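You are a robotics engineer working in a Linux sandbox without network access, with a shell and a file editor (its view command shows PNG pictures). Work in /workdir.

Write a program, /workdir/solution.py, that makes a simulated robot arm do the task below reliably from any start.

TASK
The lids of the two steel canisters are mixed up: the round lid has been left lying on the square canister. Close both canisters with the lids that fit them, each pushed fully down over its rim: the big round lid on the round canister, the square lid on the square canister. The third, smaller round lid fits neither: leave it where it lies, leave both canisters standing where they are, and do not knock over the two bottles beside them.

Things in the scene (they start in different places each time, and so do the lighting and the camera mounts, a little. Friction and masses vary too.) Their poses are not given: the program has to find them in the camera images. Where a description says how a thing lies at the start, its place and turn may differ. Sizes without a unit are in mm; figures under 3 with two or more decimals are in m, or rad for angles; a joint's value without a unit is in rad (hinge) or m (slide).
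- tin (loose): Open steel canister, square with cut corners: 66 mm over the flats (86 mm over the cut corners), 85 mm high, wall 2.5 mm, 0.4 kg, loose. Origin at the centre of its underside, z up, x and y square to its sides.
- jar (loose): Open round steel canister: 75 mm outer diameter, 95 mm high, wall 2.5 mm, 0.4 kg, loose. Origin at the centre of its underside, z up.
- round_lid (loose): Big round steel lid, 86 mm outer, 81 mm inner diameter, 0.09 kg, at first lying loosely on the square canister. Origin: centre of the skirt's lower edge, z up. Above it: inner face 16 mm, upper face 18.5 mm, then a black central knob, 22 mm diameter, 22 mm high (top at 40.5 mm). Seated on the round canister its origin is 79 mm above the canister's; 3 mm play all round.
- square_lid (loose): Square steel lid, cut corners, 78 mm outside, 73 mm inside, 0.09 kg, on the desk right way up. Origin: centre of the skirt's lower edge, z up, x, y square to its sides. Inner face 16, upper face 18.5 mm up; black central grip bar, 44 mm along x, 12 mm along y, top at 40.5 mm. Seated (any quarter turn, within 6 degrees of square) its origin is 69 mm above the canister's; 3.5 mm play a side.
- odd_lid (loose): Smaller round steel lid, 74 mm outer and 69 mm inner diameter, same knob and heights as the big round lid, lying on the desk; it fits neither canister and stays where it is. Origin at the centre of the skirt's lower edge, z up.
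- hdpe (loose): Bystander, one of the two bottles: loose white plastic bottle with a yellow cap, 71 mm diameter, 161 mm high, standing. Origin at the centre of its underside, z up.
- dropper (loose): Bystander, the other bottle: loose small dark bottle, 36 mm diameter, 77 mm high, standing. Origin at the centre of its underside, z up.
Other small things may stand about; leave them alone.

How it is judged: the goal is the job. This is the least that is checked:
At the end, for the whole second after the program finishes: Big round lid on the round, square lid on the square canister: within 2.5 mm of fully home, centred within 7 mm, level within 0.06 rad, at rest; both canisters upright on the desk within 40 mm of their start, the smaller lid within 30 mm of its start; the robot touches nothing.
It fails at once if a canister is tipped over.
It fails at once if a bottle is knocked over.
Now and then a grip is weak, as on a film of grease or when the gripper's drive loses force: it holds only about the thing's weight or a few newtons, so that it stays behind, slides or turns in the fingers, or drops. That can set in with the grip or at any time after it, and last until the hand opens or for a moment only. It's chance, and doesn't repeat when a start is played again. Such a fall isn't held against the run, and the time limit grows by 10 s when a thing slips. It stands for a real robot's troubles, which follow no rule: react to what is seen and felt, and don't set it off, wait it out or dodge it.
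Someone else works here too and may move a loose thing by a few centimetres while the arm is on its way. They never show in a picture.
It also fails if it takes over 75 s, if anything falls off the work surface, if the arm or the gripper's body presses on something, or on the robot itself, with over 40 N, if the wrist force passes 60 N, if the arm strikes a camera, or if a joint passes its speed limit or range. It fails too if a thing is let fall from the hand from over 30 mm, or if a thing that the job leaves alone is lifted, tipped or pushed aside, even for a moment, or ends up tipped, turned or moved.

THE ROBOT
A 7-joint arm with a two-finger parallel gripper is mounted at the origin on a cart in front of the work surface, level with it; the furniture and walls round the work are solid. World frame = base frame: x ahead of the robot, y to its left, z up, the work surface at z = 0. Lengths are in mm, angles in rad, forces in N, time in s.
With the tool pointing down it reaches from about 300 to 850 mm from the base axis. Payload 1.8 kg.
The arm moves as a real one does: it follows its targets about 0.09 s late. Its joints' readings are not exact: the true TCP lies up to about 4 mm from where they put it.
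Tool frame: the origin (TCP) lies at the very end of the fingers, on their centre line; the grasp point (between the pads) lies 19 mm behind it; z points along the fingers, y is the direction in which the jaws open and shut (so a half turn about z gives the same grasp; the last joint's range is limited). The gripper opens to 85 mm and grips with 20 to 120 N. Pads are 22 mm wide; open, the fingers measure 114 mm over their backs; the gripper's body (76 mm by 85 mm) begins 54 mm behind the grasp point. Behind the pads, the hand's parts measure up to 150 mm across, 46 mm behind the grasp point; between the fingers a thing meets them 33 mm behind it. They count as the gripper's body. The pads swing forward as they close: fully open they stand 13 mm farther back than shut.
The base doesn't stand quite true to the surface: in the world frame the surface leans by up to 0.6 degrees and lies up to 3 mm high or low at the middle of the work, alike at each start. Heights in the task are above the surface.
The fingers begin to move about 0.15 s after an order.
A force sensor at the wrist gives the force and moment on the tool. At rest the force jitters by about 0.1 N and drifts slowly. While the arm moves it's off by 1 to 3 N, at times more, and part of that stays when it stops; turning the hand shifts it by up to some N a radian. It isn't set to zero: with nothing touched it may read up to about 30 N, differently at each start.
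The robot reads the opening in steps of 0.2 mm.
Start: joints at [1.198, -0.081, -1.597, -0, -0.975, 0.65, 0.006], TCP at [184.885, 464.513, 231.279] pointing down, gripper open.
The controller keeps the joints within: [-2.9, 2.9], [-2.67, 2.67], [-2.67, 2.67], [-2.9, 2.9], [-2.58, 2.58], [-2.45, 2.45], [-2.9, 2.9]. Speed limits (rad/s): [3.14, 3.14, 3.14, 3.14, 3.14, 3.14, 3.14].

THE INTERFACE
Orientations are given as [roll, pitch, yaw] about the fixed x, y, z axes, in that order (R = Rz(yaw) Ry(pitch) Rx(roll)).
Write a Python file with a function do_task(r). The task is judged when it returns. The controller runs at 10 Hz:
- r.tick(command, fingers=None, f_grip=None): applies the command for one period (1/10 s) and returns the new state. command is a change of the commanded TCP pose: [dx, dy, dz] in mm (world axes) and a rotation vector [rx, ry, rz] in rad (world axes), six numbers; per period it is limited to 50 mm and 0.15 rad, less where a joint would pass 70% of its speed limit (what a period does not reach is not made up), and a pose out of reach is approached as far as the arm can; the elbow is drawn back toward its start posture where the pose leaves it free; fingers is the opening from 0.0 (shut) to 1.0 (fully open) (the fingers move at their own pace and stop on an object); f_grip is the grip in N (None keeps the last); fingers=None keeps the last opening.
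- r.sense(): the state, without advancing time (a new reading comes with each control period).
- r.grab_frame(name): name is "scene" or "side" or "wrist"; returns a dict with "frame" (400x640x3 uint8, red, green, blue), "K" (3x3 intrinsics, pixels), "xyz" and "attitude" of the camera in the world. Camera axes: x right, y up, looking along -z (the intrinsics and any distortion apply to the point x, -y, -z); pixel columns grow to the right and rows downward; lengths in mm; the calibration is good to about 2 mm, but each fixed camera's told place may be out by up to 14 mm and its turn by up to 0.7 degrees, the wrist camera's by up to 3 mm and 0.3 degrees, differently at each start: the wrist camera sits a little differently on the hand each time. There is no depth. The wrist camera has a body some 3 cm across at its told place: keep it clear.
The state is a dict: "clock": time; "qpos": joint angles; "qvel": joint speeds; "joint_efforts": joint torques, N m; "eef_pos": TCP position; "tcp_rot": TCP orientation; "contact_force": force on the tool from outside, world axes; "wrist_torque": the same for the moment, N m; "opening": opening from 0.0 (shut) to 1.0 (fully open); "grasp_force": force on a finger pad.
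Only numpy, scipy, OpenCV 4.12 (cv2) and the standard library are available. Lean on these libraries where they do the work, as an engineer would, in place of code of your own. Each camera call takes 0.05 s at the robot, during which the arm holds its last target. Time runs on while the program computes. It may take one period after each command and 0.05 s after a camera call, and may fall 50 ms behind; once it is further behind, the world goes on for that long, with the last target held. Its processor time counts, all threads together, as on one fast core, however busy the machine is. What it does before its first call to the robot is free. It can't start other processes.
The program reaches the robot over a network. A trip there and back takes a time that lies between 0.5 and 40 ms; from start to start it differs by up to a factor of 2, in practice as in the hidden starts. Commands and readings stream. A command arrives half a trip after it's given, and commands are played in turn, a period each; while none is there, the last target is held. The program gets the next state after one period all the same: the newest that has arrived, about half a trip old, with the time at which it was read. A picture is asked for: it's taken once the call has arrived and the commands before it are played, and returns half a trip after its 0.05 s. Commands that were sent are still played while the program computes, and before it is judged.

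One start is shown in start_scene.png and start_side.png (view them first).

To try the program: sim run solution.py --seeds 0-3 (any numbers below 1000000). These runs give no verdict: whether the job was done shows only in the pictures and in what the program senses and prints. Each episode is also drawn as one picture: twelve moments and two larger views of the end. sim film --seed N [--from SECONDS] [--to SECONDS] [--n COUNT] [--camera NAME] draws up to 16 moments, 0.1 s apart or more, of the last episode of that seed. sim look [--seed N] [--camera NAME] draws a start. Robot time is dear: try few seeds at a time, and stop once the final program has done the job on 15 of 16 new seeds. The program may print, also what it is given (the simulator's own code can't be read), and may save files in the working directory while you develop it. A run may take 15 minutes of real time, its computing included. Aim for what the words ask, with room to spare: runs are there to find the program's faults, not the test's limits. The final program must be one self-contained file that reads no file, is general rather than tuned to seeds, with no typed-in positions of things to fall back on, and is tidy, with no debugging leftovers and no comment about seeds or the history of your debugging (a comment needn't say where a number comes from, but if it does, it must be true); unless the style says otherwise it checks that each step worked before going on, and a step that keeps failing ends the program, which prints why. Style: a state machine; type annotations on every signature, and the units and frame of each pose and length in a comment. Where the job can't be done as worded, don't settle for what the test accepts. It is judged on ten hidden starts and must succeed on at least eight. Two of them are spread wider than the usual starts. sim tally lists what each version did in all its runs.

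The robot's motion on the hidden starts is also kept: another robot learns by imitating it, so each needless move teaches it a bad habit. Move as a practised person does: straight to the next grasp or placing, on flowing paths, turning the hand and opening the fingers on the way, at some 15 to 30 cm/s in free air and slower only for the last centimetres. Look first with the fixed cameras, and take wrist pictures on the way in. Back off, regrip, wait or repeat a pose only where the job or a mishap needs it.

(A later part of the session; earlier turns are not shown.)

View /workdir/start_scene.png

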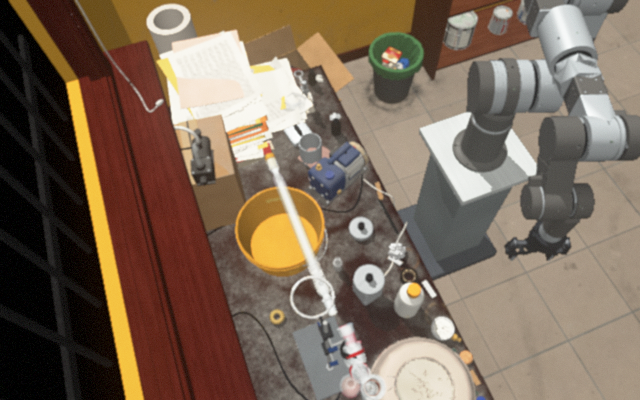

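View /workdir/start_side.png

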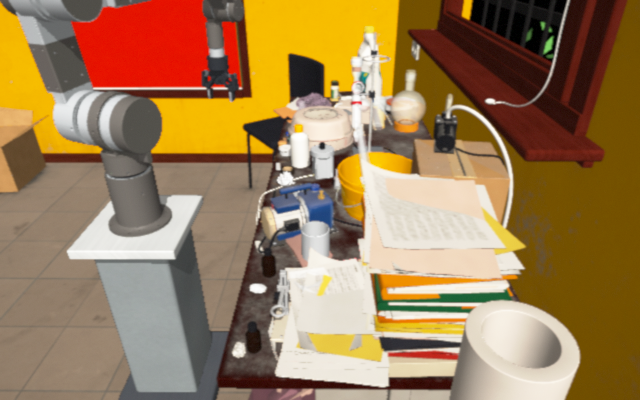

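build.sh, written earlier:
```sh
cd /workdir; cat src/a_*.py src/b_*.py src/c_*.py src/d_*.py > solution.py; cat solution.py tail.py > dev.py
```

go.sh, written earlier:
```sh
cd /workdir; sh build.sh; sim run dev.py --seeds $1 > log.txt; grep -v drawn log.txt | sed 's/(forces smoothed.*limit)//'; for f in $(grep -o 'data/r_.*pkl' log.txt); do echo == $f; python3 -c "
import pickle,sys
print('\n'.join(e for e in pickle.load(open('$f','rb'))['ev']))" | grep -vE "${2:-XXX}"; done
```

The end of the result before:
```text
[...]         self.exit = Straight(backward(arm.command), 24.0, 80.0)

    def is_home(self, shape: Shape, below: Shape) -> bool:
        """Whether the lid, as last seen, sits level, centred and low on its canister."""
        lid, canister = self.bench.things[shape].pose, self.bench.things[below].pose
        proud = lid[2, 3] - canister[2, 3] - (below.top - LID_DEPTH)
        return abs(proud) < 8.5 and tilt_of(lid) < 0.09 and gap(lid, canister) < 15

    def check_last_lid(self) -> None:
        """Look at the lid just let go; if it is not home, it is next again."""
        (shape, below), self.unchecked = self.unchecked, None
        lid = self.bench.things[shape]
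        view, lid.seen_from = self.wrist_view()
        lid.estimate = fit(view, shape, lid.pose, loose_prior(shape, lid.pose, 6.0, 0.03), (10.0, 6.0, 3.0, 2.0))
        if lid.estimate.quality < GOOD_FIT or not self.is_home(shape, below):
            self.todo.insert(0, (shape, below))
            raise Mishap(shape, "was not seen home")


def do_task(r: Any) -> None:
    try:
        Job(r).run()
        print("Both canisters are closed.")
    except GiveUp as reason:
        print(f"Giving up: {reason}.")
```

```bash
cd /workdir && sed -n 300,395p src/d_job.py; awk 'length>112{print FILENAME": "FNR": "length}' solution.py; python3 -m pyflakes solution.py 2>&1 | head
```

View /workdir/start_scene.png

```text
            self.let_go()
            raise Mishap(self.lid, "was not caught")
        if arm.state["grasp_force"] < GRIP_FORCE / 4:
            self.let_go()
            raise Mishap(self.lid, "was gripped too weakly", State.GRASP)
        self.width = arm.opening
        self.exit = Straight(backward(arm.command), 22.0, 60.0)
        view = arm.look()[0]
        arm.read_mount(view)
        squared = self.bench.things[self.lid].pose @ make_pose((0, 0, 0), (0, 0, self.option.skew))
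        self.in_hand = np.linalg.inv(arm.tcp) @ squared
        self.measure_held_lid(view, arm.tcp)
        self.bench.tin_covered = False
        return State.CARRY

    def carry(self) -> State:
        """Lift the lid and bring it over its canister."""
        self.travel(self.canister)
        return State.SEAT

    def seat(self) -> State:
        """Lower the lid until it bears on the canister, and check how deep it went."""
        arm = self.arm
        rim = self.bench.things[self.canister].pose[2, 3] + self.canister.top    # mm, world
        unloaded = np.median(arm.forces, axis=0)[2]
        waits = 0
        while True:
            skirt = (arm.tcp @ self.in_hand)[2, 3] - rim    # lid's lower edge above the rim (mm)
            if arm.state["contact_force"][2] - unloaded > PRESS_FORCE:
                break
            if arm.reference[2] < rim - 14:
                self.exit = Straight(UP, 35.0, 60.0)
                raise Mishap(self.canister, "was not felt under the lid")
            # A joint that reverses sticks for a moment: the skirt enters only once the hand is on line.
            astray = np.linalg.norm(arm.state["eef_pos"][:2] - arm.command[:2]) > 1.3
            waiting = astray and skirt > 1 and waits < 5
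            waits += waiting
            drop = 0.0 if waiting else 3.5 if skirt > 12 - LID_DEPTH else 2.0
            arm.step(arm.reference - np.r_[drop * UP, 0, 0, 0])
            self.feel_grip()
            if self.grip_faltered:
                self.wrist_view()
        # Take the load off again, or the opening fingers would drag the lid and its canister.
        arm.halt(np.r_[arm.command[:2], arm.state["eef_pos"][2] + 0.7])
        if skirt > 9 - LID_DEPTH:
            arm.step()
            arm.step()
            self.wrist_view()   # the lid may only have slid down in the fingers
            if (arm.tcp @ self.in_hand)[2, 3] - rim > 10 - LID_DEPTH:
                self.exit = Straight(UP, 25.0, 60.0)
                raise Mishap(self.canister, "did not take the lid")
        return State.RELEASE

    def release(self) -> State:
        """Open the jaws."""
        lid = self.bench.things[self.lid]
        lid.estimate = loose_prior(self.lid, self.arm.tcp @ self.in_hand, 3.0, 0.02)
        self.let_go()
        self.unchecked = self.todo.pop(0)
        if self.todo and self.bench.things[TIN].seen_from is None:
            self.bench.read_tin_turn(View(self.arm.robot.grab_frame("scene")))
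        return State.REACH if self.todo else State.WITHDRAW

    def withdraw(self) -> State:
        """Lift the hand clear of the last lid, and check that lid."""
        start = self.arm.reference
        for distance in (8, 20, 36, 52, 66, 75, 75, 75):    # mm
            self.arm.step(start + np.r_[self.exit.direction * distance, 0, 0, 0])
        self.exit = FREE
        self.check_last_lid()
        return State.DONE

    def find(self) -> State:
        """Look for the missing thing from above: near where it was last, then along the desk."""
        shape = self.missing
        thing = self.bench.things[shape]
        for lookout in self.lookouts(shape):
            self.move_to(lookout)
            view, tcp = self.wrist_view()
            if shape.grip or not self.bench.track(view, tcp, shape):
                found = self.bench.search(view, shape)
                if found is None:
                    continue
                found.covariance += spread(2, 2, 0.01, 0)
                thing.estimate, thing.seen_from = found, tcp
            if shape.grip and self.is_home(shape, self.canister):
                self.todo.pop(0)
            return State.CARRY if self.holding else State.REACH if self.todo else State.DONE
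        raise GiveUp(f"the {shape.name} is nowhere to be seen right way up")

    # -- Travelling -----------------------------------------------------------------------------

    def travel(self, target: Shape) -> None:
        """Move to a grasp or a placing, correcting the route from wrist pictures on the way."""
        arm = self.arm
        leave, self.exit = self.exit, FREE
solution.py: 663: 116
solution.py: 1039: 114
solution.py: 1461: 113
```

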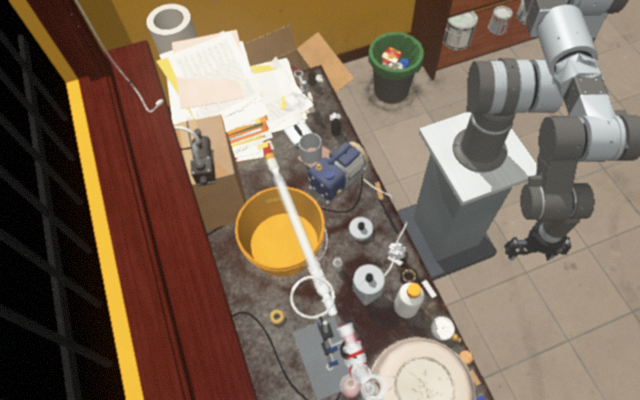

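```bash
cd /workdir && cat > e.py <<'E'
from ed import *
sub(C,[("""            forms = np.vstack([elite[:3], np.clip(random.normal(mean, deviation, (count, len(mean))), least, most)])
""","""            drawn = np.clip(random.normal(mean, deviation, (count, len(mean))), least, most)
            forms = np.vstack([elite[:3], drawn])
""")])
sub(D,[("""            options.append(Option(offset, width, 90 * abs(lean) + 80 * abs(skew) + 15 * (width > 30), lean, skew))
""","""            cost = 90 * abs(lean) + 80 * abs(skew) + 15 * (width > 30)
            options.append(Option(offset, width, cost, lean, skew))
"""),
("""        lid.estimate = fit(view, shape, lid.pose, loose_prior(shape, lid.pose, 6.0, 0.03), (10.0, 6.0, 3.0, 2.0))
""","""        prior = loose_prior(shape, lid.pose, 6.0, 0.03)
        lid.estimate = fit(view, shape, lid.pose, prior, (10.0, 6.0, 3.0, 2.0))
"""),
("GRASPS[ROUND_LID][0]   # the grasp","GRASPS[ROUND_LID][0]  # the grasp")])
E
python3 e.py; sed -i 's/h\[0\]+=7/h[...,0]+=7/' inj.py; sh build.sh
python3 - <<'E'
import ast,re
s=open('solution.py').read(); t=ast.parse(s)
names=set()
for n in ast.walk(t):
    if isinstance(n,(ast.FunctionDef,ast.ClassDef)): names.add(n.name)
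    if isinstance(n,ast.Name) and isinstance(n.ctx,ast.Store): names.add(n.id)
    if isinstance(n,ast.Attribute) and isinstance(n.ctx,ast.Store): names.add(n.attr)
    if isinstance(n,ast.alias): names.add(n.asname or n.name)
    if isinstance(n,ast.FunctionDef):
        if n.returns is None or any(a.annotation is None and a.arg!='self' for a in n.args.args): print('annot',n.name)
print([n for n in names if len(re.findall(r'\b'+n+r'\b',s))<2])
E
sh go.sh 110-113 'held|track.*True|->'
```

```text
['do_task', 'annotations']
seed 110: ran (18.82 s, 0.32 s of it while the program computed)
  peaks : {'wrist_N': 18.92, 'joint_speed': 0.49}
  printed:
    Both canisters are closed.
    /workdir/data/r_228710610.pkl
seed 111: ran (23.9 s, 0.67 s of it while the program computed)
  peaks : {'wrist_N': 14.95, 'joint_speed': 0.37}
  printed:
    9.7 s: the square lid was not seen on the way in.
    Both canisters are closed.
    /workdir/data/r_228711109.pkl
seed 112: ran (17.7 s, 0.31 s of it while the program computed)
  peaks : {'wrist_N': 15.04, 'joint_speed': 0.32}
  printed:
    Both canisters are closed.
    /workdir/data/r_228711742.pkl
seed 113: ran (17.93 s, 0.24 s of it while the program computed)
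  peaks : {'wrist_N': 12.17, 'joint_speed': 0.45}
  printed:
    Both canisters are closed.
    /workdir/data/r_228710860.pkl
4 run
== data/r_228710610.pkl
0.00 plan round lid [ 528.76 -266.6   108.51    3.14    0.     -0.  ] w21 skew 0.0 crowd 0 len 859 T 3.7 top 236 minclear 25
2.96 plan round lid [ 526.94 -280.64  109.25    3.14    0.     -0.  ] w21 skew 0.0 crowd 3 len 240 T 1.3 top 205 minclear 25
5.10 plan round canister [541.88 244.51 127.07   3.16   0.01   0.79] w20 skew 0.0 crowd 0 len 599 T 2.8 top 208 minclear 14
9.64   tin turn [ 524.8 -280.2    0. ] rpy[ 0.  0. 79.]
9.64 plan square lid [475.54 118.57  23.54   3.14   0.     1.61] w12 skew 0.0 crowd 0 len 261 T 1.6 top 154 minclear 13
10.22   f12 home round lid True [541.1 249.9  77.8] rpy[-0.8  1.1 45.1] rel [ 1.4 -0.1  1.9] q0.98 seen0.87
11.98 plan square canister [ 524.58 -279.21  115.65    3.14   -0.01   -0.19] w11 skew 0.0 crowd 10 len 571 T 2.7 top 204 minclear 17
17.43   f19 home square lid True [ 525.6 -280.7   67.3] rpy[-0.   0.1 -9.2] rel [ 1.1 -0.6 -2.3] q0.91 seen0.83
== data/r_228711109.pkl
0.00 plan round lid [560.74 357.58 108.52   3.14   0.     0.  ] w21 skew 0.0 crowd 0 len 444 T 2.2 top 235 minclear 21
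3.23 plan round canister [ 468.29 -228.69  126.98    3.15    0.02   -1.04] w20 skew 0.0 crowd 0 len 681 T 3.1 top 211 minclear 16
7.95   tin turn [567.2 351.7   0. ] rpy[ 0.   0.  31.4]
7.95 plan square lid [578.48 107.46  26.74   3.14  -0.3   -0.18] w12 skew 0.0 crowd 3 len 488 T 2.4 top 187 minclear 14
8.63   f11 home round lid True [ 460.1 -234.5   78.2] rpy[  0.2  -0.1 -59.4] rel [ 0.9 -0.5  1.9] q0.96 seen0.95
9.21   f12 track square lid False [576.4 107.8  -0. ] rpy[ -0.   -0.  169.7] q0.00 seen0.00 sd [15.  15.   3.5] tcp [509. -63. 187.]
9.68   f13 track square lid False [576.4 107.8  -0. ] rpy[ -0.   -0.  169.7] q0.00 seen0.00 sd [15.  15.   3.5] tcp [539.  35. 149.]
9.68 MISHAP the square lid was not seen on the way in
10.37   f14 search square lid None
12.15   f15 search square lid ('[ 678.4 -141.6   -1.1] rpy[ -0.5   0.6 108.6]', 0.98, 0.73)
12.15   f15 home square lid False [ 678.4 -141.6   -1.1] rpy[ -0.5   0.6 108.6] rel [ 111.2 -493.3  -70.1] q0.98 seen0.73
12.15 plan square lid [ 681.09 -140.72   26.85    3.14    0.42   -2.82] w44 skew 0.0 crowd 25 len 381 T 3.1 top 290 minclear 9
16.47 plan square canister [566.12 354.53 119.55   3.13   0.41  -1.03] w42 skew 0.0 crowd 0 len 814 T 3.6 top 253 minclear 15
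22.52   f22 home square lid True [570.5 350.6  64.1] rpy[   0.9    0.6 -147.9] rel [ 1.8 -0.8 -2. ] q0.86 seen0.97
== data/r_228711742.pkl
0.00 plan round lid [589.79 310.41 108.53   3.14   0.     0.  ] w21 skew 0.0 crowd 0 len 488 T 2.4 top 235 minclear 23
3.65 plan round canister [ 461.29 -262.24  129.34    3.16    0.02   -1.04] w20 skew 0.0 crowd 0 len 672 T 3.1 top 202 minclear 20
8.43   tin turn [585. 317.   0.] rpy[ 0.   0.  55.1]
8.43 plan square lid [539.21 127.67  23.55   3.14   0.     0.65] w12 skew 0.0 crowd 4 len 514 T 2.5 top 180 minclear 15
9.12   f11 home round lid True [ 453.8 -261.7   78.6] rpy[  0.1   0.6 -59.7] rel [2.9 0.6 0.6] q0.86 seen0.94
11.81 plan square canister [583.55 319.27 117.67   3.14  -0.     0.96] w11 skew 0.0 crowd 0 len 295 T 1.7 top 157 minclear 16
16.29   f18 home square lid True [586.7 317.8  65.5] rpy[-0.6 -0.6 55. ] rel [ 2.2  0.6 -1.3] q0.97 seen0.83
== data/r_228710860.pkl
0.00 plan round lid [586.56 324.76 108.52   3.14   0.     0.  ] w21 skew 0.0 crowd 5 len 476 T 2.3 top 232 minclear 14
3.58 plan round canister [ 441.75 -230.97  126.96    3.16    0.01   -1.05] w20 skew 0.0 crowd 0 len 651 T 3.0 top 210 minclear 11
8.15   tin turn [595.6 322.5   0. ] rpy[ 0.  0. 35.]
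8.15 plan square lid [ 551.71 -267.51   23.51    3.14    0.     -1.94] w12 skew 0.0 crowd 6 len 238 T 1.6 top 149 minclear 13
8.95   f11 home round lid True [ 430.4 -235.3   77.8] rpy[  0.1  -0.4 -60.1] rel [-0.4 -1.9  1.5] q0.81 seen0.67
9.15 plan square lid [ 538.73 -275.71   23.01    3.14   -0.17   -1.97] w12 skew 0.0 crowd 12 len 84 T 0.8 top 104 minclear 24
10.53 plan square canister [595.31 323.66 118.32   3.14  -0.17   0.61] w11 skew 0.0 crowd 0 len 783 T 3.5 top 266 minclear -6
16.52   f17 home square lid True [601.1 322.7  65.8] rpy[   0.5    0.1 -144.2] rel [ 3.1  0.4 -0.2] q0.96 seen0.78
```

```bash
cd /workdir && export OPENBLAS_NUM_THREADS=1; python3 show.py data/r_228711109.pkl 0 1 13 15 | tail -1; cp pics/s.png pics/s1.png;  python3 show.py data/r_228710860.pkl 0 11 12 13 14 15 | tail -32
```

View /workdir/pics/s1.png

View /workdir/pics/s.png

```text
22.52 WITHDRAW -> DONE tcp [584.3 330.7 160.2] err [ 0.3  1.3 -2.1] open 56.3
3.17 REACH -> GRASP tcp [597.2 323.8 118.5] err [1.6 1.3 9. ] open 45.3
3.58   f6 held [ -0.7  -1.  -25. ] rpy[-1.3 -0.8  0. ] q0.78 seen0.61
3.58 GRASP -> CARRY tcp [596.3 323.  107.5] err [0.7 0.5 1. ] open 20.0
3.58 plan round canister [ 441.75 -230.97  126.96    3.16    0.01   -1.05] w20 skew 0.0 crowd 0 len 651 T 3.0 top 210 minclear 11
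5.47   f7 held [ -0.8  -1.  -25.2] rpy[-1.3 -0.8  0. ] q0.92 seen0.61
5.47   f7 track round canister True [ 432.8 -234.3   -2.2] rpy[-0.6 -0.  -0.1] q0.87 seen0.96 sd [0.4 0.5 0.6] tcp [479. -39. 215.]
5.97   f8 held [ -0.8  -1.  -25.2] rpy[-1.2 -0.7  0. ] q0.87 seen0.61
5.97   f8 track round canister True [ 431.3 -233.6   -2.7] rpy[-0.6 -0.2 -0.1] q0.85 seen1.00 sd [0.3 0.3 0.6] tcp [ 444. -148.  202.]
6.36   f9 held [ -0.8  -1.  -25.2] rpy[-1.2 -0.7  0. ] q0.83 seen0.61
6.36   f9 track round canister True [ 430.9 -233.4   -2.7] rpy[-0.7 -0.3 -0.1] q0.83 seen0.56 sd [0.3 0.3 1. ] tcp [ 436. -205.  178.]
6.95 CARRY -> SEAT tcp [ 431.8 -233.6  135.9] err [-0.1  0.6  6.8] open 20.0
7.85 SEAT -> RELEASE tcp [ 431.9 -234.   102.5] err [0.  0.2 2.9] open 20.0
8.15   tin turn [595.6 322.5   0. ] rpy[ 0.  0. 35.]
8.15 RELEASE -> REACH tcp [ 430.9 -233.6  100.2] err [-0.9  0.6 -2.9] open 33.4
8.15 plan square lid [ 551.71 -267.51   23.51    3.14    0.     -1.94] w12 skew 0.0 crowd 6 len 238 T 1.6 top 149 minclear 13
8.95   f11 home round lid True [ 430.4 -235.3   77.8] rpy[  0.1  -0.4 -60.1] rel [-0.4 -1.9  1.5] q0.81 seen0.67
9.15   f12 track square lid True [ 539.2 -274.6   -2.4] rpy[-0.  -0.  67.2] q0.58 seen0.98 sd [0.2 0.4 1.1] tcp [ 501. -256.  130.]
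9.15 plan square lid [ 538.73 -275.71   23.01    3.14   -0.17   -1.97] w12 skew 0.0 crowd 12 len 84 T 0.8 top 104 minclear 24
9.54   f13 track square lid True [ 539.2 -274.6   -2.4] rpy[-0.  -0.  67.2] q0.58 seen0.98 sd [0.2 0.4 1.1] tcp [ 531. -269.   86.]
10.13 REACH -> GRASP tcp [ 540.6 -275.    36.8] err [1.6 0.1 9.9] open 35.9
10.53   f14 held [ -4.9  -1.1 -25.9] rpy[  0.1  -9.8 179.9] q0.25 seen0.52
10.53 GRASP -> CARRY tcp [ 540.  -275.4   24. ] err [1.3 0.3 1. ] open 10.8
10.53 plan square canister [595.31 323.66 118.32   3.14  -0.17   0.61] w11 skew 0.0 crowd 0 len 783 T 3.5 top 266 minclear -6
12.82   f15 held [ -5.7  -0.6 -24.5] rpy[   0.1  -10.3 -179.6] q0.87 seen0.59
12.82   f15 track square canister True [596.9 319.7  -3.3] rpy[-0.6 -0.2 35.7] q0.86 seen1.00 sd [0.4 0.6 1.1] tcp [576. 141. 269.]
13.43   f16 held [ -6.1  -0.7 -24.8] rpy[   0.1  -11.1 -180. ] q0.87 seen0.59
13.43   f16 track square canister True [598.  322.3  -3. ] rpy[-0.6 -0.2 35.7] q0.93 seen0.67 sd [0.5 0.5 1.5] tcp [591. 266. 238.]
14.43 CARRY -> SEAT tcp [598.8 323.3 123.1] err [ 0.2 -0.2  5.9] open 10.8
15.43 SEAT -> RELEASE tcp [599.9 323.8  91.6] err [1.2 0.2 4. ] open 10.8
15.72 RELEASE -> WITHDRAW tcp [598.5 323.   88.2] err [-0.1 -0.5 -4. ] open 24.2
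16.52   f17 home square lid True [601.1 322.7  65.8] rpy[   0.5    0.1 -144.2] rel [ 3.1  0.4 -0.2] q0.96 seen0.78
16.52 WITHDRAW -> DONE tcp [587.9 317.7 163.4] err [ 0.8  2.7 -2.5] open 24.8
```

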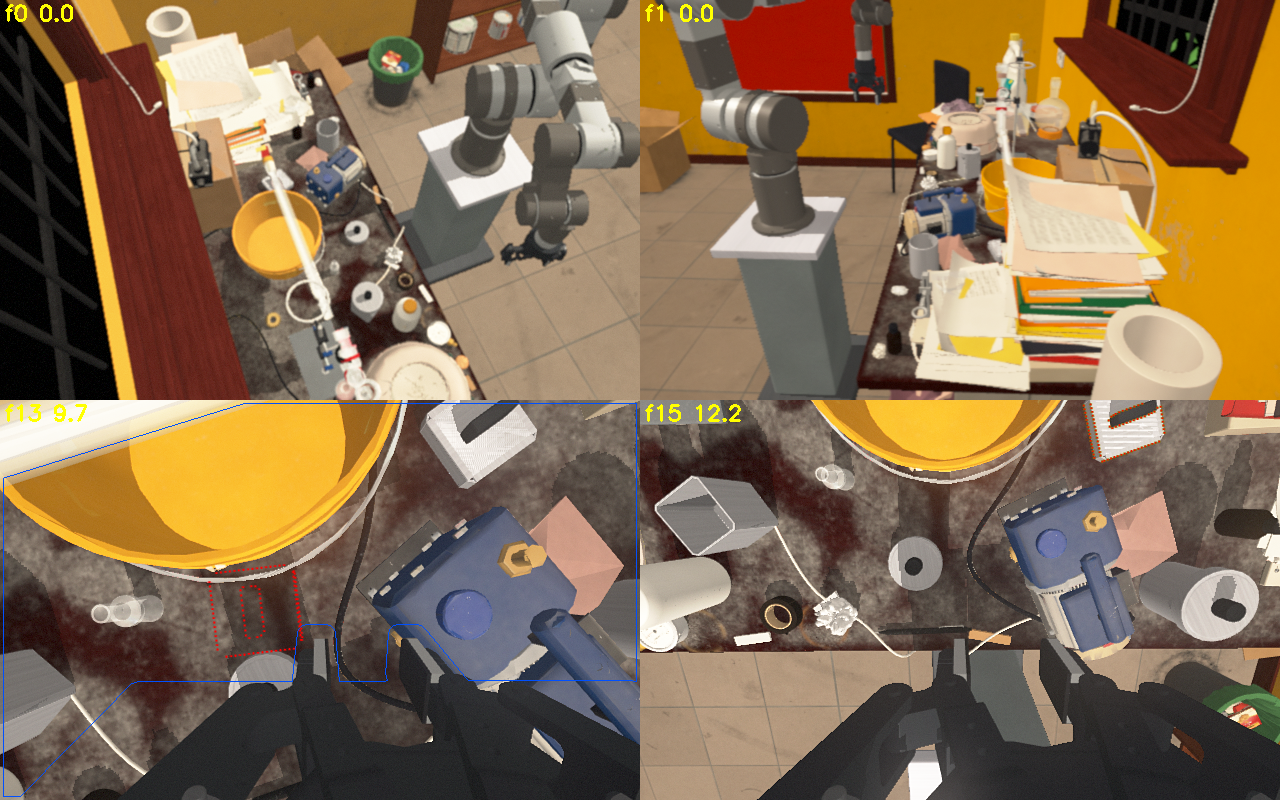

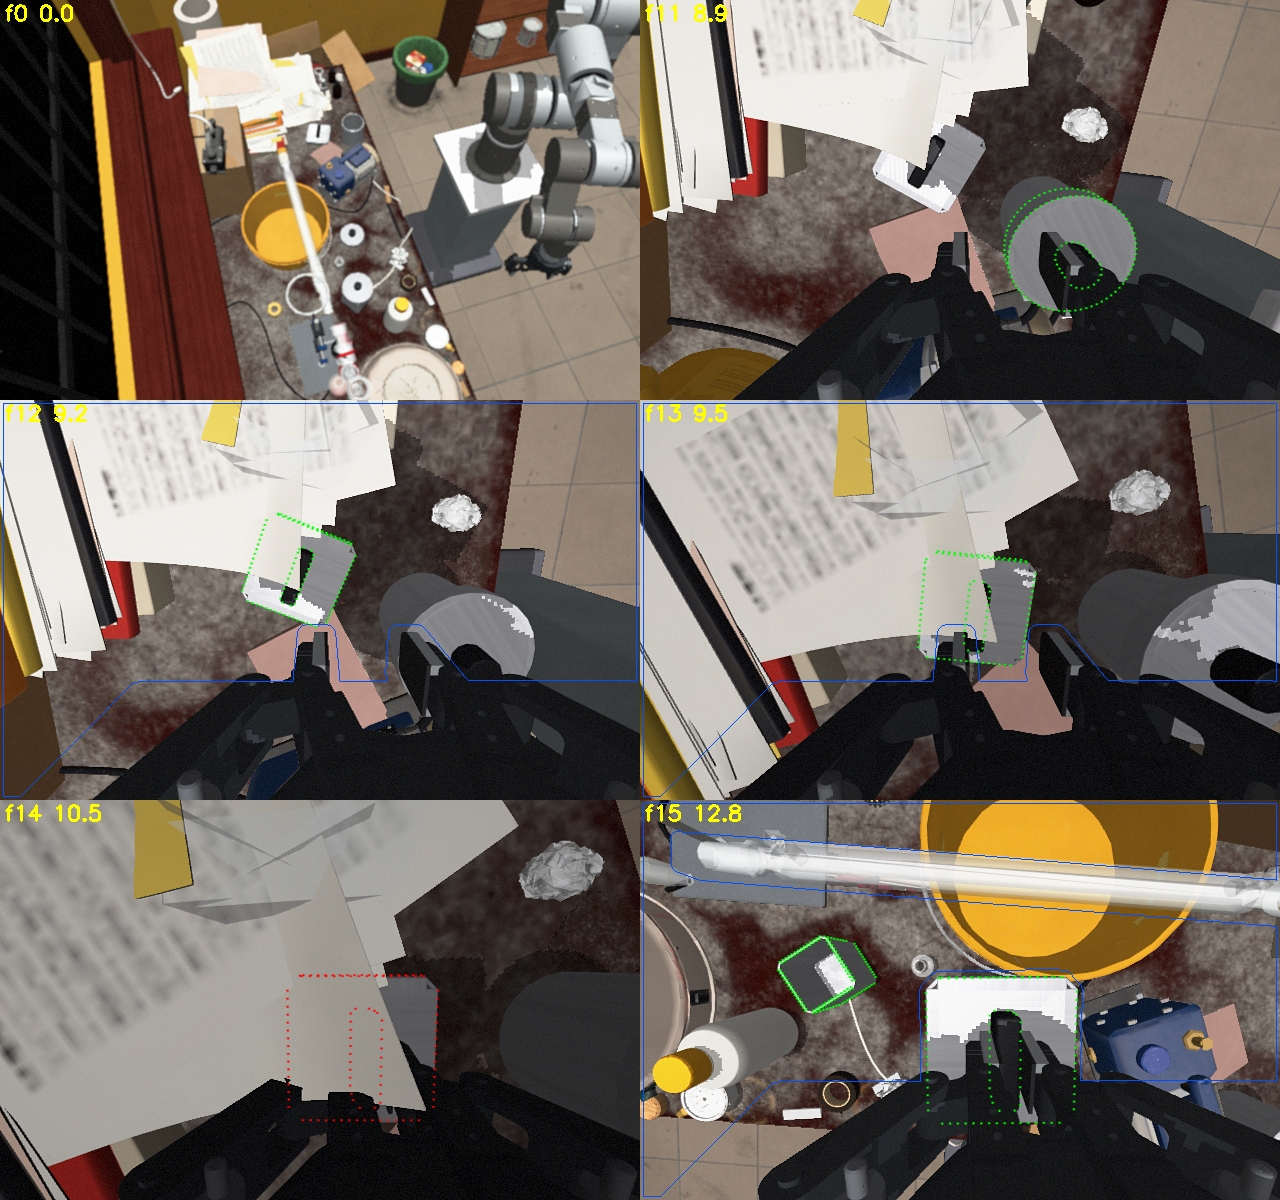

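```bash
cd /workdir && export OPENBLAS_NUM_THREADS=1; cat t6.py; ls data/r_*.pkl | wc -l; cat > t8.py <<'E'
import pickle,glob,sys
from solution import *
np.set_printoptions(precision=2,suppress=True,linewidth=200)
def cands(scene,shape):
    found=[fit(scene,shape,p,Estimate(p,spread(10,1,.005,.2)),(2.5,1.5)) for p in candidates(scene,shape,WORK_AREA,0,7)]
    out=[]
    for e in found:
        face=np.c_[0.75*shape.outline.points,np.full(len(shape.outline.points),LID_FACE)]
        t=sample(scene.tones,scene.project(transform(e.pose,face)))
        out.append((round(e.quality,2),e.pose[:2,3].round(),round(float(np.percentile(t[:,0],70)),2),round(float(np.median(t[:,1])),2),round(grip_brightness(scene,shape,e.pose),2)))
    return sorted(out,key=lambda o:-o[0])
L=pickle.load(open('data/r_228711109.pkl','rb'))
for o in cands(View(L['frames'][0]),SQUARE_LID): print(o)
for f in sorted(glob.glob('data/p_*.pkl')):
    d=pickle.load(open(f,'rb'))
    print(cands(View(d['scene']),SQUARE_LID)[:3]) 
E
python3 t8.py 2>&1 | sed 's/array//g'
```

```text
from common import *
import solution as m
for i,d in enumerate(load()):
    S,V=m.View(d['scene']),m.View(d['side'])
    E=[m.fit(S,m.JAR,p,m.Estimate(p,m.spread(10,1,.005,.2)),(2.5,1.5)) for p in m.candidates(S,m.JAR,m.WORK_AREA,0,7)]
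    P,w,_=m.survey(m.View(d['scene']),V)
    R=[(e.quality,m.side_support(V,e.pose),m.wall_mottle(S,e.pose),e.pose[:2,3]) for e in E if np.linalg.norm(e.pose[:2,3]-w)>45 and min(np.linalg.norm(S.project(e.pose[:3,3]+[0,0,95])-S.project(P[s][:3,3]+[0,0,18])) for s in (m.ROUND_LID,m.SQUARE_LID))>17]
    R.sort(key=lambda r:-(r[0]+.5*r[1]-1.5*r[2]))
    print(i,P[m.JAR][:2,3].round(),' | '.join('%.2f q%.2f s%.2f m%.2f %s'%(r[0]+.5*r[1]-1.5*r[2],*r[:3],r[3].round()) for r in R[:3]))
29
(0.46, ([ 434., -286.]), 5.02, -0.06, 4.77)
(0.45, ([569., 111.]), 4.74, -0.17, 4.08)
(0.42, ([543., 356.]), 5.34, -0.07, 5.14)
(0.4, ([498., 129.]), 5.38, -0.07, 4.46)
(0.35, ([ 756., -155.]), 4.59, -0.19, 4.48)
(0.28, ([ 417., -357.]), 4.63, -0.18, 4.66)
(0.24, ([733., 272.]), 4.64, -0.21, 4.24)
[(0.61, ([ 655., -142.]), 5.52, -0.03, 4.19), (0.36, ([446., 419.]), 5.52, -0.1, 5.15), (0.31, ([745., 265.]), 4.92, -0.16, 4.05)]
[(0.86, ([523.,  96.]), 5.57, 0.0, 4.62), (0.43, ([ 740., -151.]), 4.71, -0.16, 4.6), (0.42, ([491., 181.]), 5.47, 0.0, 4.72)]
[(0.88, ([546.,  92.]), 5.57, -0.0, 4.41), (0.35, ([502., 344.]), 5.3, -0.07, 5.3), (0.34, ([ 766., -159.]), 4.65, -0.14, 4.5)]
[(0.8, ([ 582., -150.]), 5.52, -0.01, 4.15), (0.4, ([475., 136.]), 5.43, -0.02, 4.51), (0.35, ([ 723., -128.]), 4.63, -0.16, 4.62)]
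[(0.89, ([532., 132.]), 5.57, -0.0, 4.64), (0.42, ([425., 383.]), 5.53, -0.05, 5.19), (0.37, ([ 733., -169.]), 5.4, -0.04, 4.9)]
[(0.47, ([ 689., -156.]), 5.55, -0.0, 5.22), (0.37, ([512., 136.]), 5.52, -0.0, 4.79), (0.36, ([ 744., -154.]), 4.85, -0.16, 4.82)]
[(0.91, ([485., 181.]), 5.55, -0.0, 4.74), (0.51, ([ 381., -349.]), 5.42, -0.03, 4.87), (0.33, ([555., 416.]), 5.36, -0.02, 5.16)]
[(0.68, ([ 637., -170.]), 5.51, -0.01, 4.6), (0.36, ([ 719., -161.]), 4.79, -0.18, 4.78), (0.35, ([726., 254.]), 4.99, -0.14, 4.32)]
[(0.41, ([ 668., -119.]), 5.5, -0.03, 5.04), (0.4, ([522., 281.]), 5.53, -0.01, 4.89), (0.34, ([ 756., -144.]), 4.72, -0.21, 4.61)]
[(0.82, ([ 599., -198.]), 5.54, -0.01, 4.63), (0.45, ([471.,  84.]), 5.48, -0.01, 4.57), (0.35, ([ 429., -148.]), 4.83, 0.19, 4.76)]
[(0.67, ([ 631., -154.]), 5.51, 0.01, 4.32), (0.45, ([ 513., -253.]), 5.5, 0.01, 4.43), (0.38, ([544., 301.]), 5.18, 0.01, 4.85)]
[(0.91, ([508.,  61.]), 5.56, -0.0, 4.87), (0.41, ([526., 244.]), 5.56, -0.01, 4.9), (0.38, ([ 458., -149.]), 4.8, 0.2, 4.68)]
[(0.89, ([513., 142.]), 5.57, 0.0, 4.37), (0.39, ([564., 265.]), 5.25, 0.0, 4.78), (0.36, ([512.,  21.]), 4.7, -0.12, 4.58)]
[(0.89, ([481.,  71.]), 5.57, 0.0, 4.83), (0.51, ([508., 274.]), 5.22, 0.0, 4.88), (0.44, ([ 425., -301.]), 5.52, 0.0, 4.53)]
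[(0.92, ([499., 173.]), 5.58, 0.0, 4.77), (0.44, ([ 523., -240.]), 5.46, -0.01, 4.73), (0.38, ([ 732., -135.]), 4.74, -0.18, 4.74)]
[(0.52, ([ 660., -154.]), 5.57, 0.0, 4.97), (0.4, ([509., 161.]), 5.57, 0.0, 4.9), (0.34, ([ 748., -146.]), 4.72, -0.15, 4.55)]
[(0.93, ([547., 138.]), 5.5, -0.04, 4.19), (0.41, ([515., 291.]), 5.42, -0.06, 4.49), (0.36, ([ 771., -152.]), 4.6, -0.21, 4.44)]
[(0.92, ([527., 214.]), 5.56, -0.0, 4.66), (0.39, ([584., 312.]), 5.2, -0.02, 4.97), (0.36, ([514.,  48.]), 4.7, -0.14, 4.58)]
[(0.8, ([ 578., -231.]), 5.56, -0.0, 4.51), (0.48, ([ 421., -298.]), 5.46, -0.02, 4.36), (0.41, ([ 430., -137.]), 4.78, 0.2, 4.63)]
[(0.7, ([ 648., -152.]), 5.54, -0.02, 4.38), (0.38, ([519., 158.]), 5.42, -0.02, 4.74), (0.35, ([740., 269.]), 5.06, -0.16, 4.31)]
[(0.9, ([504.,  75.]), 5.57, 0.0, 4.4), (0.51, ([ 439., -309.]), 5.54, 0.0, 4.75), (0.3, ([741., 248.]), 4.91, -0.11, 4.12)]
[(0.9, ([533.,  86.]), 5.55, 0.0, 4.44), (0.48, ([522., 230.]), 5.48, 0.0, 4.61), (0.39, ([531., 348.]), 4.77, -0.11, 4.56)]
[(0.71, ([ 577., -179.]), 5.57, -0.02, 4.34), (0.4, ([507., 144.]), 5.26, -0.05, 4.54), (0.38, ([ 416., -271.]), 5.13, -0.05, 5.31)]
[(0.86, ([ 583., -178.]), 5.57, -0.0, 4.54), (0.34, ([ 736., -148.]), 4.77, -0.17, 4.65), (0.33, ([468., 133.]), 5.56, -0.01, 4.87)]
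[(0.86, ([481., 121.]), 5.57, 0.0, 4.22), (0.34, ([ 443., -133.]), 4.75, 0.21, 4.66), (0.33, ([555., 392.]), 5.37, 0.01, 5.19)]
[(0.91, ([490.,  89.]), 5.42, -0.03, 3.94), (0.38, ([548., 332.]), 5.4, -0.02, 5.32), (0.32, ([725., 258.]), 5.02, -0.13, 4.1)]
[(0.88, ([560., 148.]), 5.54, 0.0, 4.43), (0.39, ([481., 408.]), 5.15, 0.0, 4.84), (0.35, ([ 765., -141.]), 4.65, -0.15, 4.48)]
[(0.47, ([ 680., -132.]), 5.53, 0.01, 5.14), (0.42, ([560., 275.]), 5.53, 0.01, 4.8), (0.4, ([ 447., -289.]), 4.99, 0.03, 4.59)]
[(0.9, ([528., 147.]), 5.55, 0.0, 4.72), (0.31, ([725., 279.]), 5.01, -0.1, 4.34), (0.27, ([557., 129.]), 5.32, -0.05, 5.15)]
[(0.66, ([ 536., -216.]), 5.52, 0.0, 4.53), (0.48, ([ 423., -296.]), 4.85, -0.0, 4.85), (0.4, ([524., 117.]), 5.51, -0.0, 4.63)]
[(0.46, ([ 670., -175.]), 5.52, -0.04, 5.0), (0.43, ([529., 225.]), 5.18, -0.06, 4.76), (0.4, ([513., 139.]), 5.52, -0.04, 4.79)]
[(0.82, ([529., 145.]), 5.57, 0.0, 4.58), (0.34, ([ 759., -157.]), 4.61, -0.13, 4.45), (0.32, ([744., 262.]), 5.03, -0.09, 4.11)]
[(0.9, ([510., 103.]), 5.56, 0.0, 4.72), (0.39, ([ 746., -167.]), 4.72, -0.13, 4.57), (0.36, ([ 419., -147.]), 4.78, 0.22, 4.68)]
[(0.92, ([490., 154.]), 5.55, 0.0, 4.61), (0.49, ([ 473., -269.]), 5.51, 0.01, 4.72), (0.35, ([ 420., -122.]), 5.19, 0.12, 4.79)]
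[(0.9, ([483.,  56.]), 5.48, -0.02, 4.52), (0.44, ([ 384., -354.]), 5.42, -0.03, 4.36), (0.35, ([ 429., -159.]), 4.83, 0.18, 4.73)]
[(0.91, ([490., 106.]), 5.56, -0.0, 4.49), (0.4, ([ 737., -168.]), 4.76, -0.2, 4.73), (0.37, ([ 660., -188.]), 5.5, -0.04, 4.89)]
[(0.93, ([460., 146.]), 5.56, 0.0, 4.3), (0.32, ([ 749., -140.]), 4.69, -0.19, 4.52), (0.31, ([439., 147.]), 5.55, -0.01, 4.88)]
[(0.91, ([492.,  86.]), 5.53, 0.01, 4.49), (0.42, ([ 627., -149.]), 5.43, 0.01, 4.99), (0.38, ([ 434., -140.]), 4.87, 0.16, 4.78)]
[(0.9, ([505.,  84.]), 5.57, 0.0, 4.81), (0.41, ([ 562., -298.]), 5.51, -0.01, 4.63), (0.34, ([548.,  66.]), 5.54, -0.11, 4.82)]
[(0.81, ([ 629., -170.]), 5.55, 0.0, 4.53), (0.36, ([ 444., -138.]), 4.86, 0.17, 4.78), (0.35, ([593., 354.]), 5.31, -0.01, 5.16)]
```

```bash
cd /workdir && export OPENBLAS_NUM_THREADS=1; cat > t8.py <<'E'
import pickle,glob,sys
from solution import *
np.set_printoptions(precision=2,suppress=True,linewidth=200)
def face_mottle(view,shape,pose):
    face=np.c_[0.75*shape.outline.points,np.full(len(shape.outline.points),LID_FACE)]
    t=sample(view.tones,view.project(transform(pose,face)))
    return abs(np.median(t[:,1]))
def cands(fr,shape,mask):
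    scene=View(fr)
    P,w,_=survey(View(fr),View(fr2))
    if mask: hide_tube(scene)
    found=[(i,fit(scene,shape,p,Estimate(p,spread(10,1,.005,.2)),(2.5,1.5))) for i,p in enumerate(candidates(scene,shape,WORK_AREA,0,24))]
    oth=[scene.project(P[s][:3,3]+[0,0,s.top]) for s in (JAR,ROUND_LID,ODD_LID)]+[scene.project(np.r_[w,112])]
    out=[]
    for i,e in found:
        if min(np.linalg.norm(scene.project(e.pose[:3,3]+[0,0,18])-o) for o in oth)<17: continue
        out.append((round(e.quality-1.5*face_mottle(scene,shape,e.pose),2),'#%d q%.2f s%.2f'%(i,e.quality,e.seen),e.pose[:2,3].round()))
    return sorted(out,key=lambda o:-o[0])
L=pickle.load(open('data/r_228711109.pkl','rb'))
S=[(L['frames'][0],L['frames'][1])]+[(d['scene'],d['side']) for d in (pickle.load(open(f,'rb')) for f in sorted(glob.glob('data/p_*.pkl')))]
for k,(fr,fr2) in enumerate(S):
    a=cands(fr,SQUARE_LID,0)
    if a[0][0]<0.65:
        print(k,a[:4]); print('  m',cands(fr,SQUARE_LID,1)[:4])
E
python3 t8.py 2>&1 | sed 's/array//g; s/np.float[0-9]*//g'
```

```text
0 [((0.26), '#17 q0.35 s1.00', ([ 670., -136.])), ((0.19), '#6 q0.45 s1.00', ([569., 111.])), ((0.1), '#7 q0.41 s1.00', ([ 726., -155.])), ((0.07), '#19 q0.19 s1.00', ([ 414., -141.]))]
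  m [((0.66), '#14 q0.75 s0.41', ([ 670., -134.])), ((0.19), '#5 q0.45 s1.00', ([569., 111.])), ((0.07), '#16 q0.19 s1.00', ([ 414., -141.])), ((0.06), '#3 q0.35 s1.00', ([ 756., -155.]))]
1 [((0.56), '#0 q0.61 s1.00', ([ 655., -142.])), ((0.12), '#16 q0.35 s1.00', ([488., 210.])), ((0.09), '#9 q0.35 s1.00', ([541., 360.])), ((0.07), '#2 q0.31 s1.00', ([745., 265.]))]
  m [((0.12), '#11 q0.35 s1.00', ([488., 210.])), ((0.09), '#6 q0.35 s1.00', ([541., 360.])), ((0.07), '#3 q0.36 s1.00', ([ 769., -146.])), ((0.06), '#4 q0.31 s0.96', ([745., 265.]))]
6 [((0.46), '#0 q0.47 s1.00', ([ 689., -156.])), ((0.14), '#6 q0.36 s1.00', ([ 774., -156.])), ((0.13), '#2 q0.30 s1.00', ([748., 262.])), ((0.13), '#10 q0.33 s1.00', ([521.,  26.]))]
  m [((0.16), '#1 q0.33 s0.98', ([748., 261.])), ((0.14), '#4 q0.36 s1.00', ([ 774., -156.])), ((0.13), '#8 q0.33 s1.00', ([521.,  26.])), ((0.13), '#15 q0.35 s1.00', ([419., 162.]))]
9 [((0.37), '#3 q0.41 s1.00', ([ 668., -119.])), ((0.08), '#9 q0.34 s1.00', ([506.,  40.])), ((0.08), '#12 q0.35 s1.00', ([408., 178.])), ((0.06), '#17 q0.39 s1.00', ([ 726., -142.]))]
  m [((0.78), '#15 q0.83 s0.40', ([ 668., -119.])), ((0.08), '#5 q0.34 s1.00', ([506.,  40.])), ((0.08), '#8 q0.35 s1.00', ([408., 178.])), ((0.07), '#19 q0.30 s1.00', ([561., 358.]))]
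16 [((0.51), '#0 q0.52 s1.00', ([ 660., -154.])), ((0.24), '#8 q0.24 s1.00', ([ 673., -133.])), ((0.14), '#6 q0.34 s1.00', ([501.,  36.])), ((0.12), '#2 q0.34 s1.00', ([ 748., -146.]))]
  m [((0.84), '#21 q0.84 s0.48', ([ 656., -152.])), ((0.14), '#1 q0.36 s0.88', ([ 748., -146.])), ((0.14), '#3 q0.34 s1.00', ([501.,  36.])), ((0.09), '#6 q0.26 s1.00', ([493., 353.]))]
28 [((0.46), '#0 q0.47 s1.00', ([ 680., -132.])), ((0.2), '#18 q0.33 s1.00', ([476., 221.])), ((0.16), '#16 q0.30 s1.00', ([439., 146.])), ((0.14), '#14 q0.35 s1.00', ([408., 178.]))]
  m [((0.87), '#8 q0.88 s0.38', ([ 680., -132.])), ((0.2), '#13 q0.33 s1.00', ([476., 221.])), ((0.16), '#11 q0.30 s1.00', ([439., 146.])), ((0.14), '#9 q0.35 s1.00', ([408., 178.]))]
31 [((0.4), '#6 q0.46 s1.00', ([ 670., -175.])), ((0.18), '#14 q0.39 s1.00', ([524., 340.])), ((0.08), '#1 q0.28 s1.00', ([ 437., -145.])), ((0.06), '#13 q0.32 s1.00', ([506.,  16.]))]
  m [((0.84), '#11 q0.89 s0.42', ([ 671., -178.])), ((0.18), '#8 q0.39 s1.00', ([524., 340.])), ((0.08), '#1 q0.28 s1.00', ([ 437., -145.])), ((0.08), '#18 q0.34 s1.00', ([405., 153.]))]
```

```bash
cd /workdir && export OPENBLAS_NUM_THREADS=1; cat > t9.py <<'E'
import pickle
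from solution import *
np.set_printoptions(precision=1,suppress=True)
L=pickle.load(open('data/r_228710860.pkl','rb')); F=L['frames']
V={i:View(F[i]) for i in (11,12,13,14)}
def ray(i,p):
    v=V[i]; d=v.camera[:3,:3]@np.r_[(np.array(p)-v.centre)/v.focal,1]; return v.camera[:3,3],d/np.linalg.norm(d)
def tri(obs):
    A=0;b=0
    for i,p in obs.items():
        o,d=ray(i,p); M=np.eye(3)-np.outer(d,d); A=A+M; b=b+M@o
    x=np.linalg.solve(A,b); return x,[ (V[i].project(x)-p).round() for i,p in obs.items()]
print('tip',tri({11:(287,170),13:(357,241),14:(425,310)}))
print('notch',tri({11:(308,102),12:(336,121),13:(366,148),14:(413,171)}))
print('corner',tri({11:(388,82),12:(395,84),13:(438,79),14:(518,26)}))
for i,p in ((12,(105,160)),(13,(150,245)),(13,(270,229)),(12,(230,168))):
  o,d=ray(i,p)
  print([ (o+d*(z-o[2])/d[2]) for z in (50,70,90)])
E
python3 t9.py
```

```text
tip (array([ 532.1, -282.3,  103.5]), [array([-1.,  0.]), array([0., 1.]), array([ 1., -3.])])
notch (array([ 519.5, -319.7,  107.9]), [array([6., 6.]), array([-15.,   1.]), array([-1.,  4.]), array([ 13., -29.])])
corner (array([ 477.5, -339.1,   86.4]), [array([0., 3.]), array([-0., -0.]), array([-1., -0.]), array([-1., -5.])])
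[array([ 675.7, -293.4,   50. ]), array([ 661.8, -296.4,   70. ]), array([ 647.9, -299.4,   90. ])]
[array([ 654.9, -296.4,   50. ]), array([ 641.8, -300.5,   70. ]), array([ 628.7, -304.6,   90. ])]
[array([ 580.1, -284.5,   50. ]), array([ 575.2, -289.9,   70. ]), array([ 570.3, -295.3,   90. ])]
[array([ 585.8, -286. ,   50. ]), array([ 580. , -289.7,   70. ]), array([ 574.2, -293.3,   90. ])]
```

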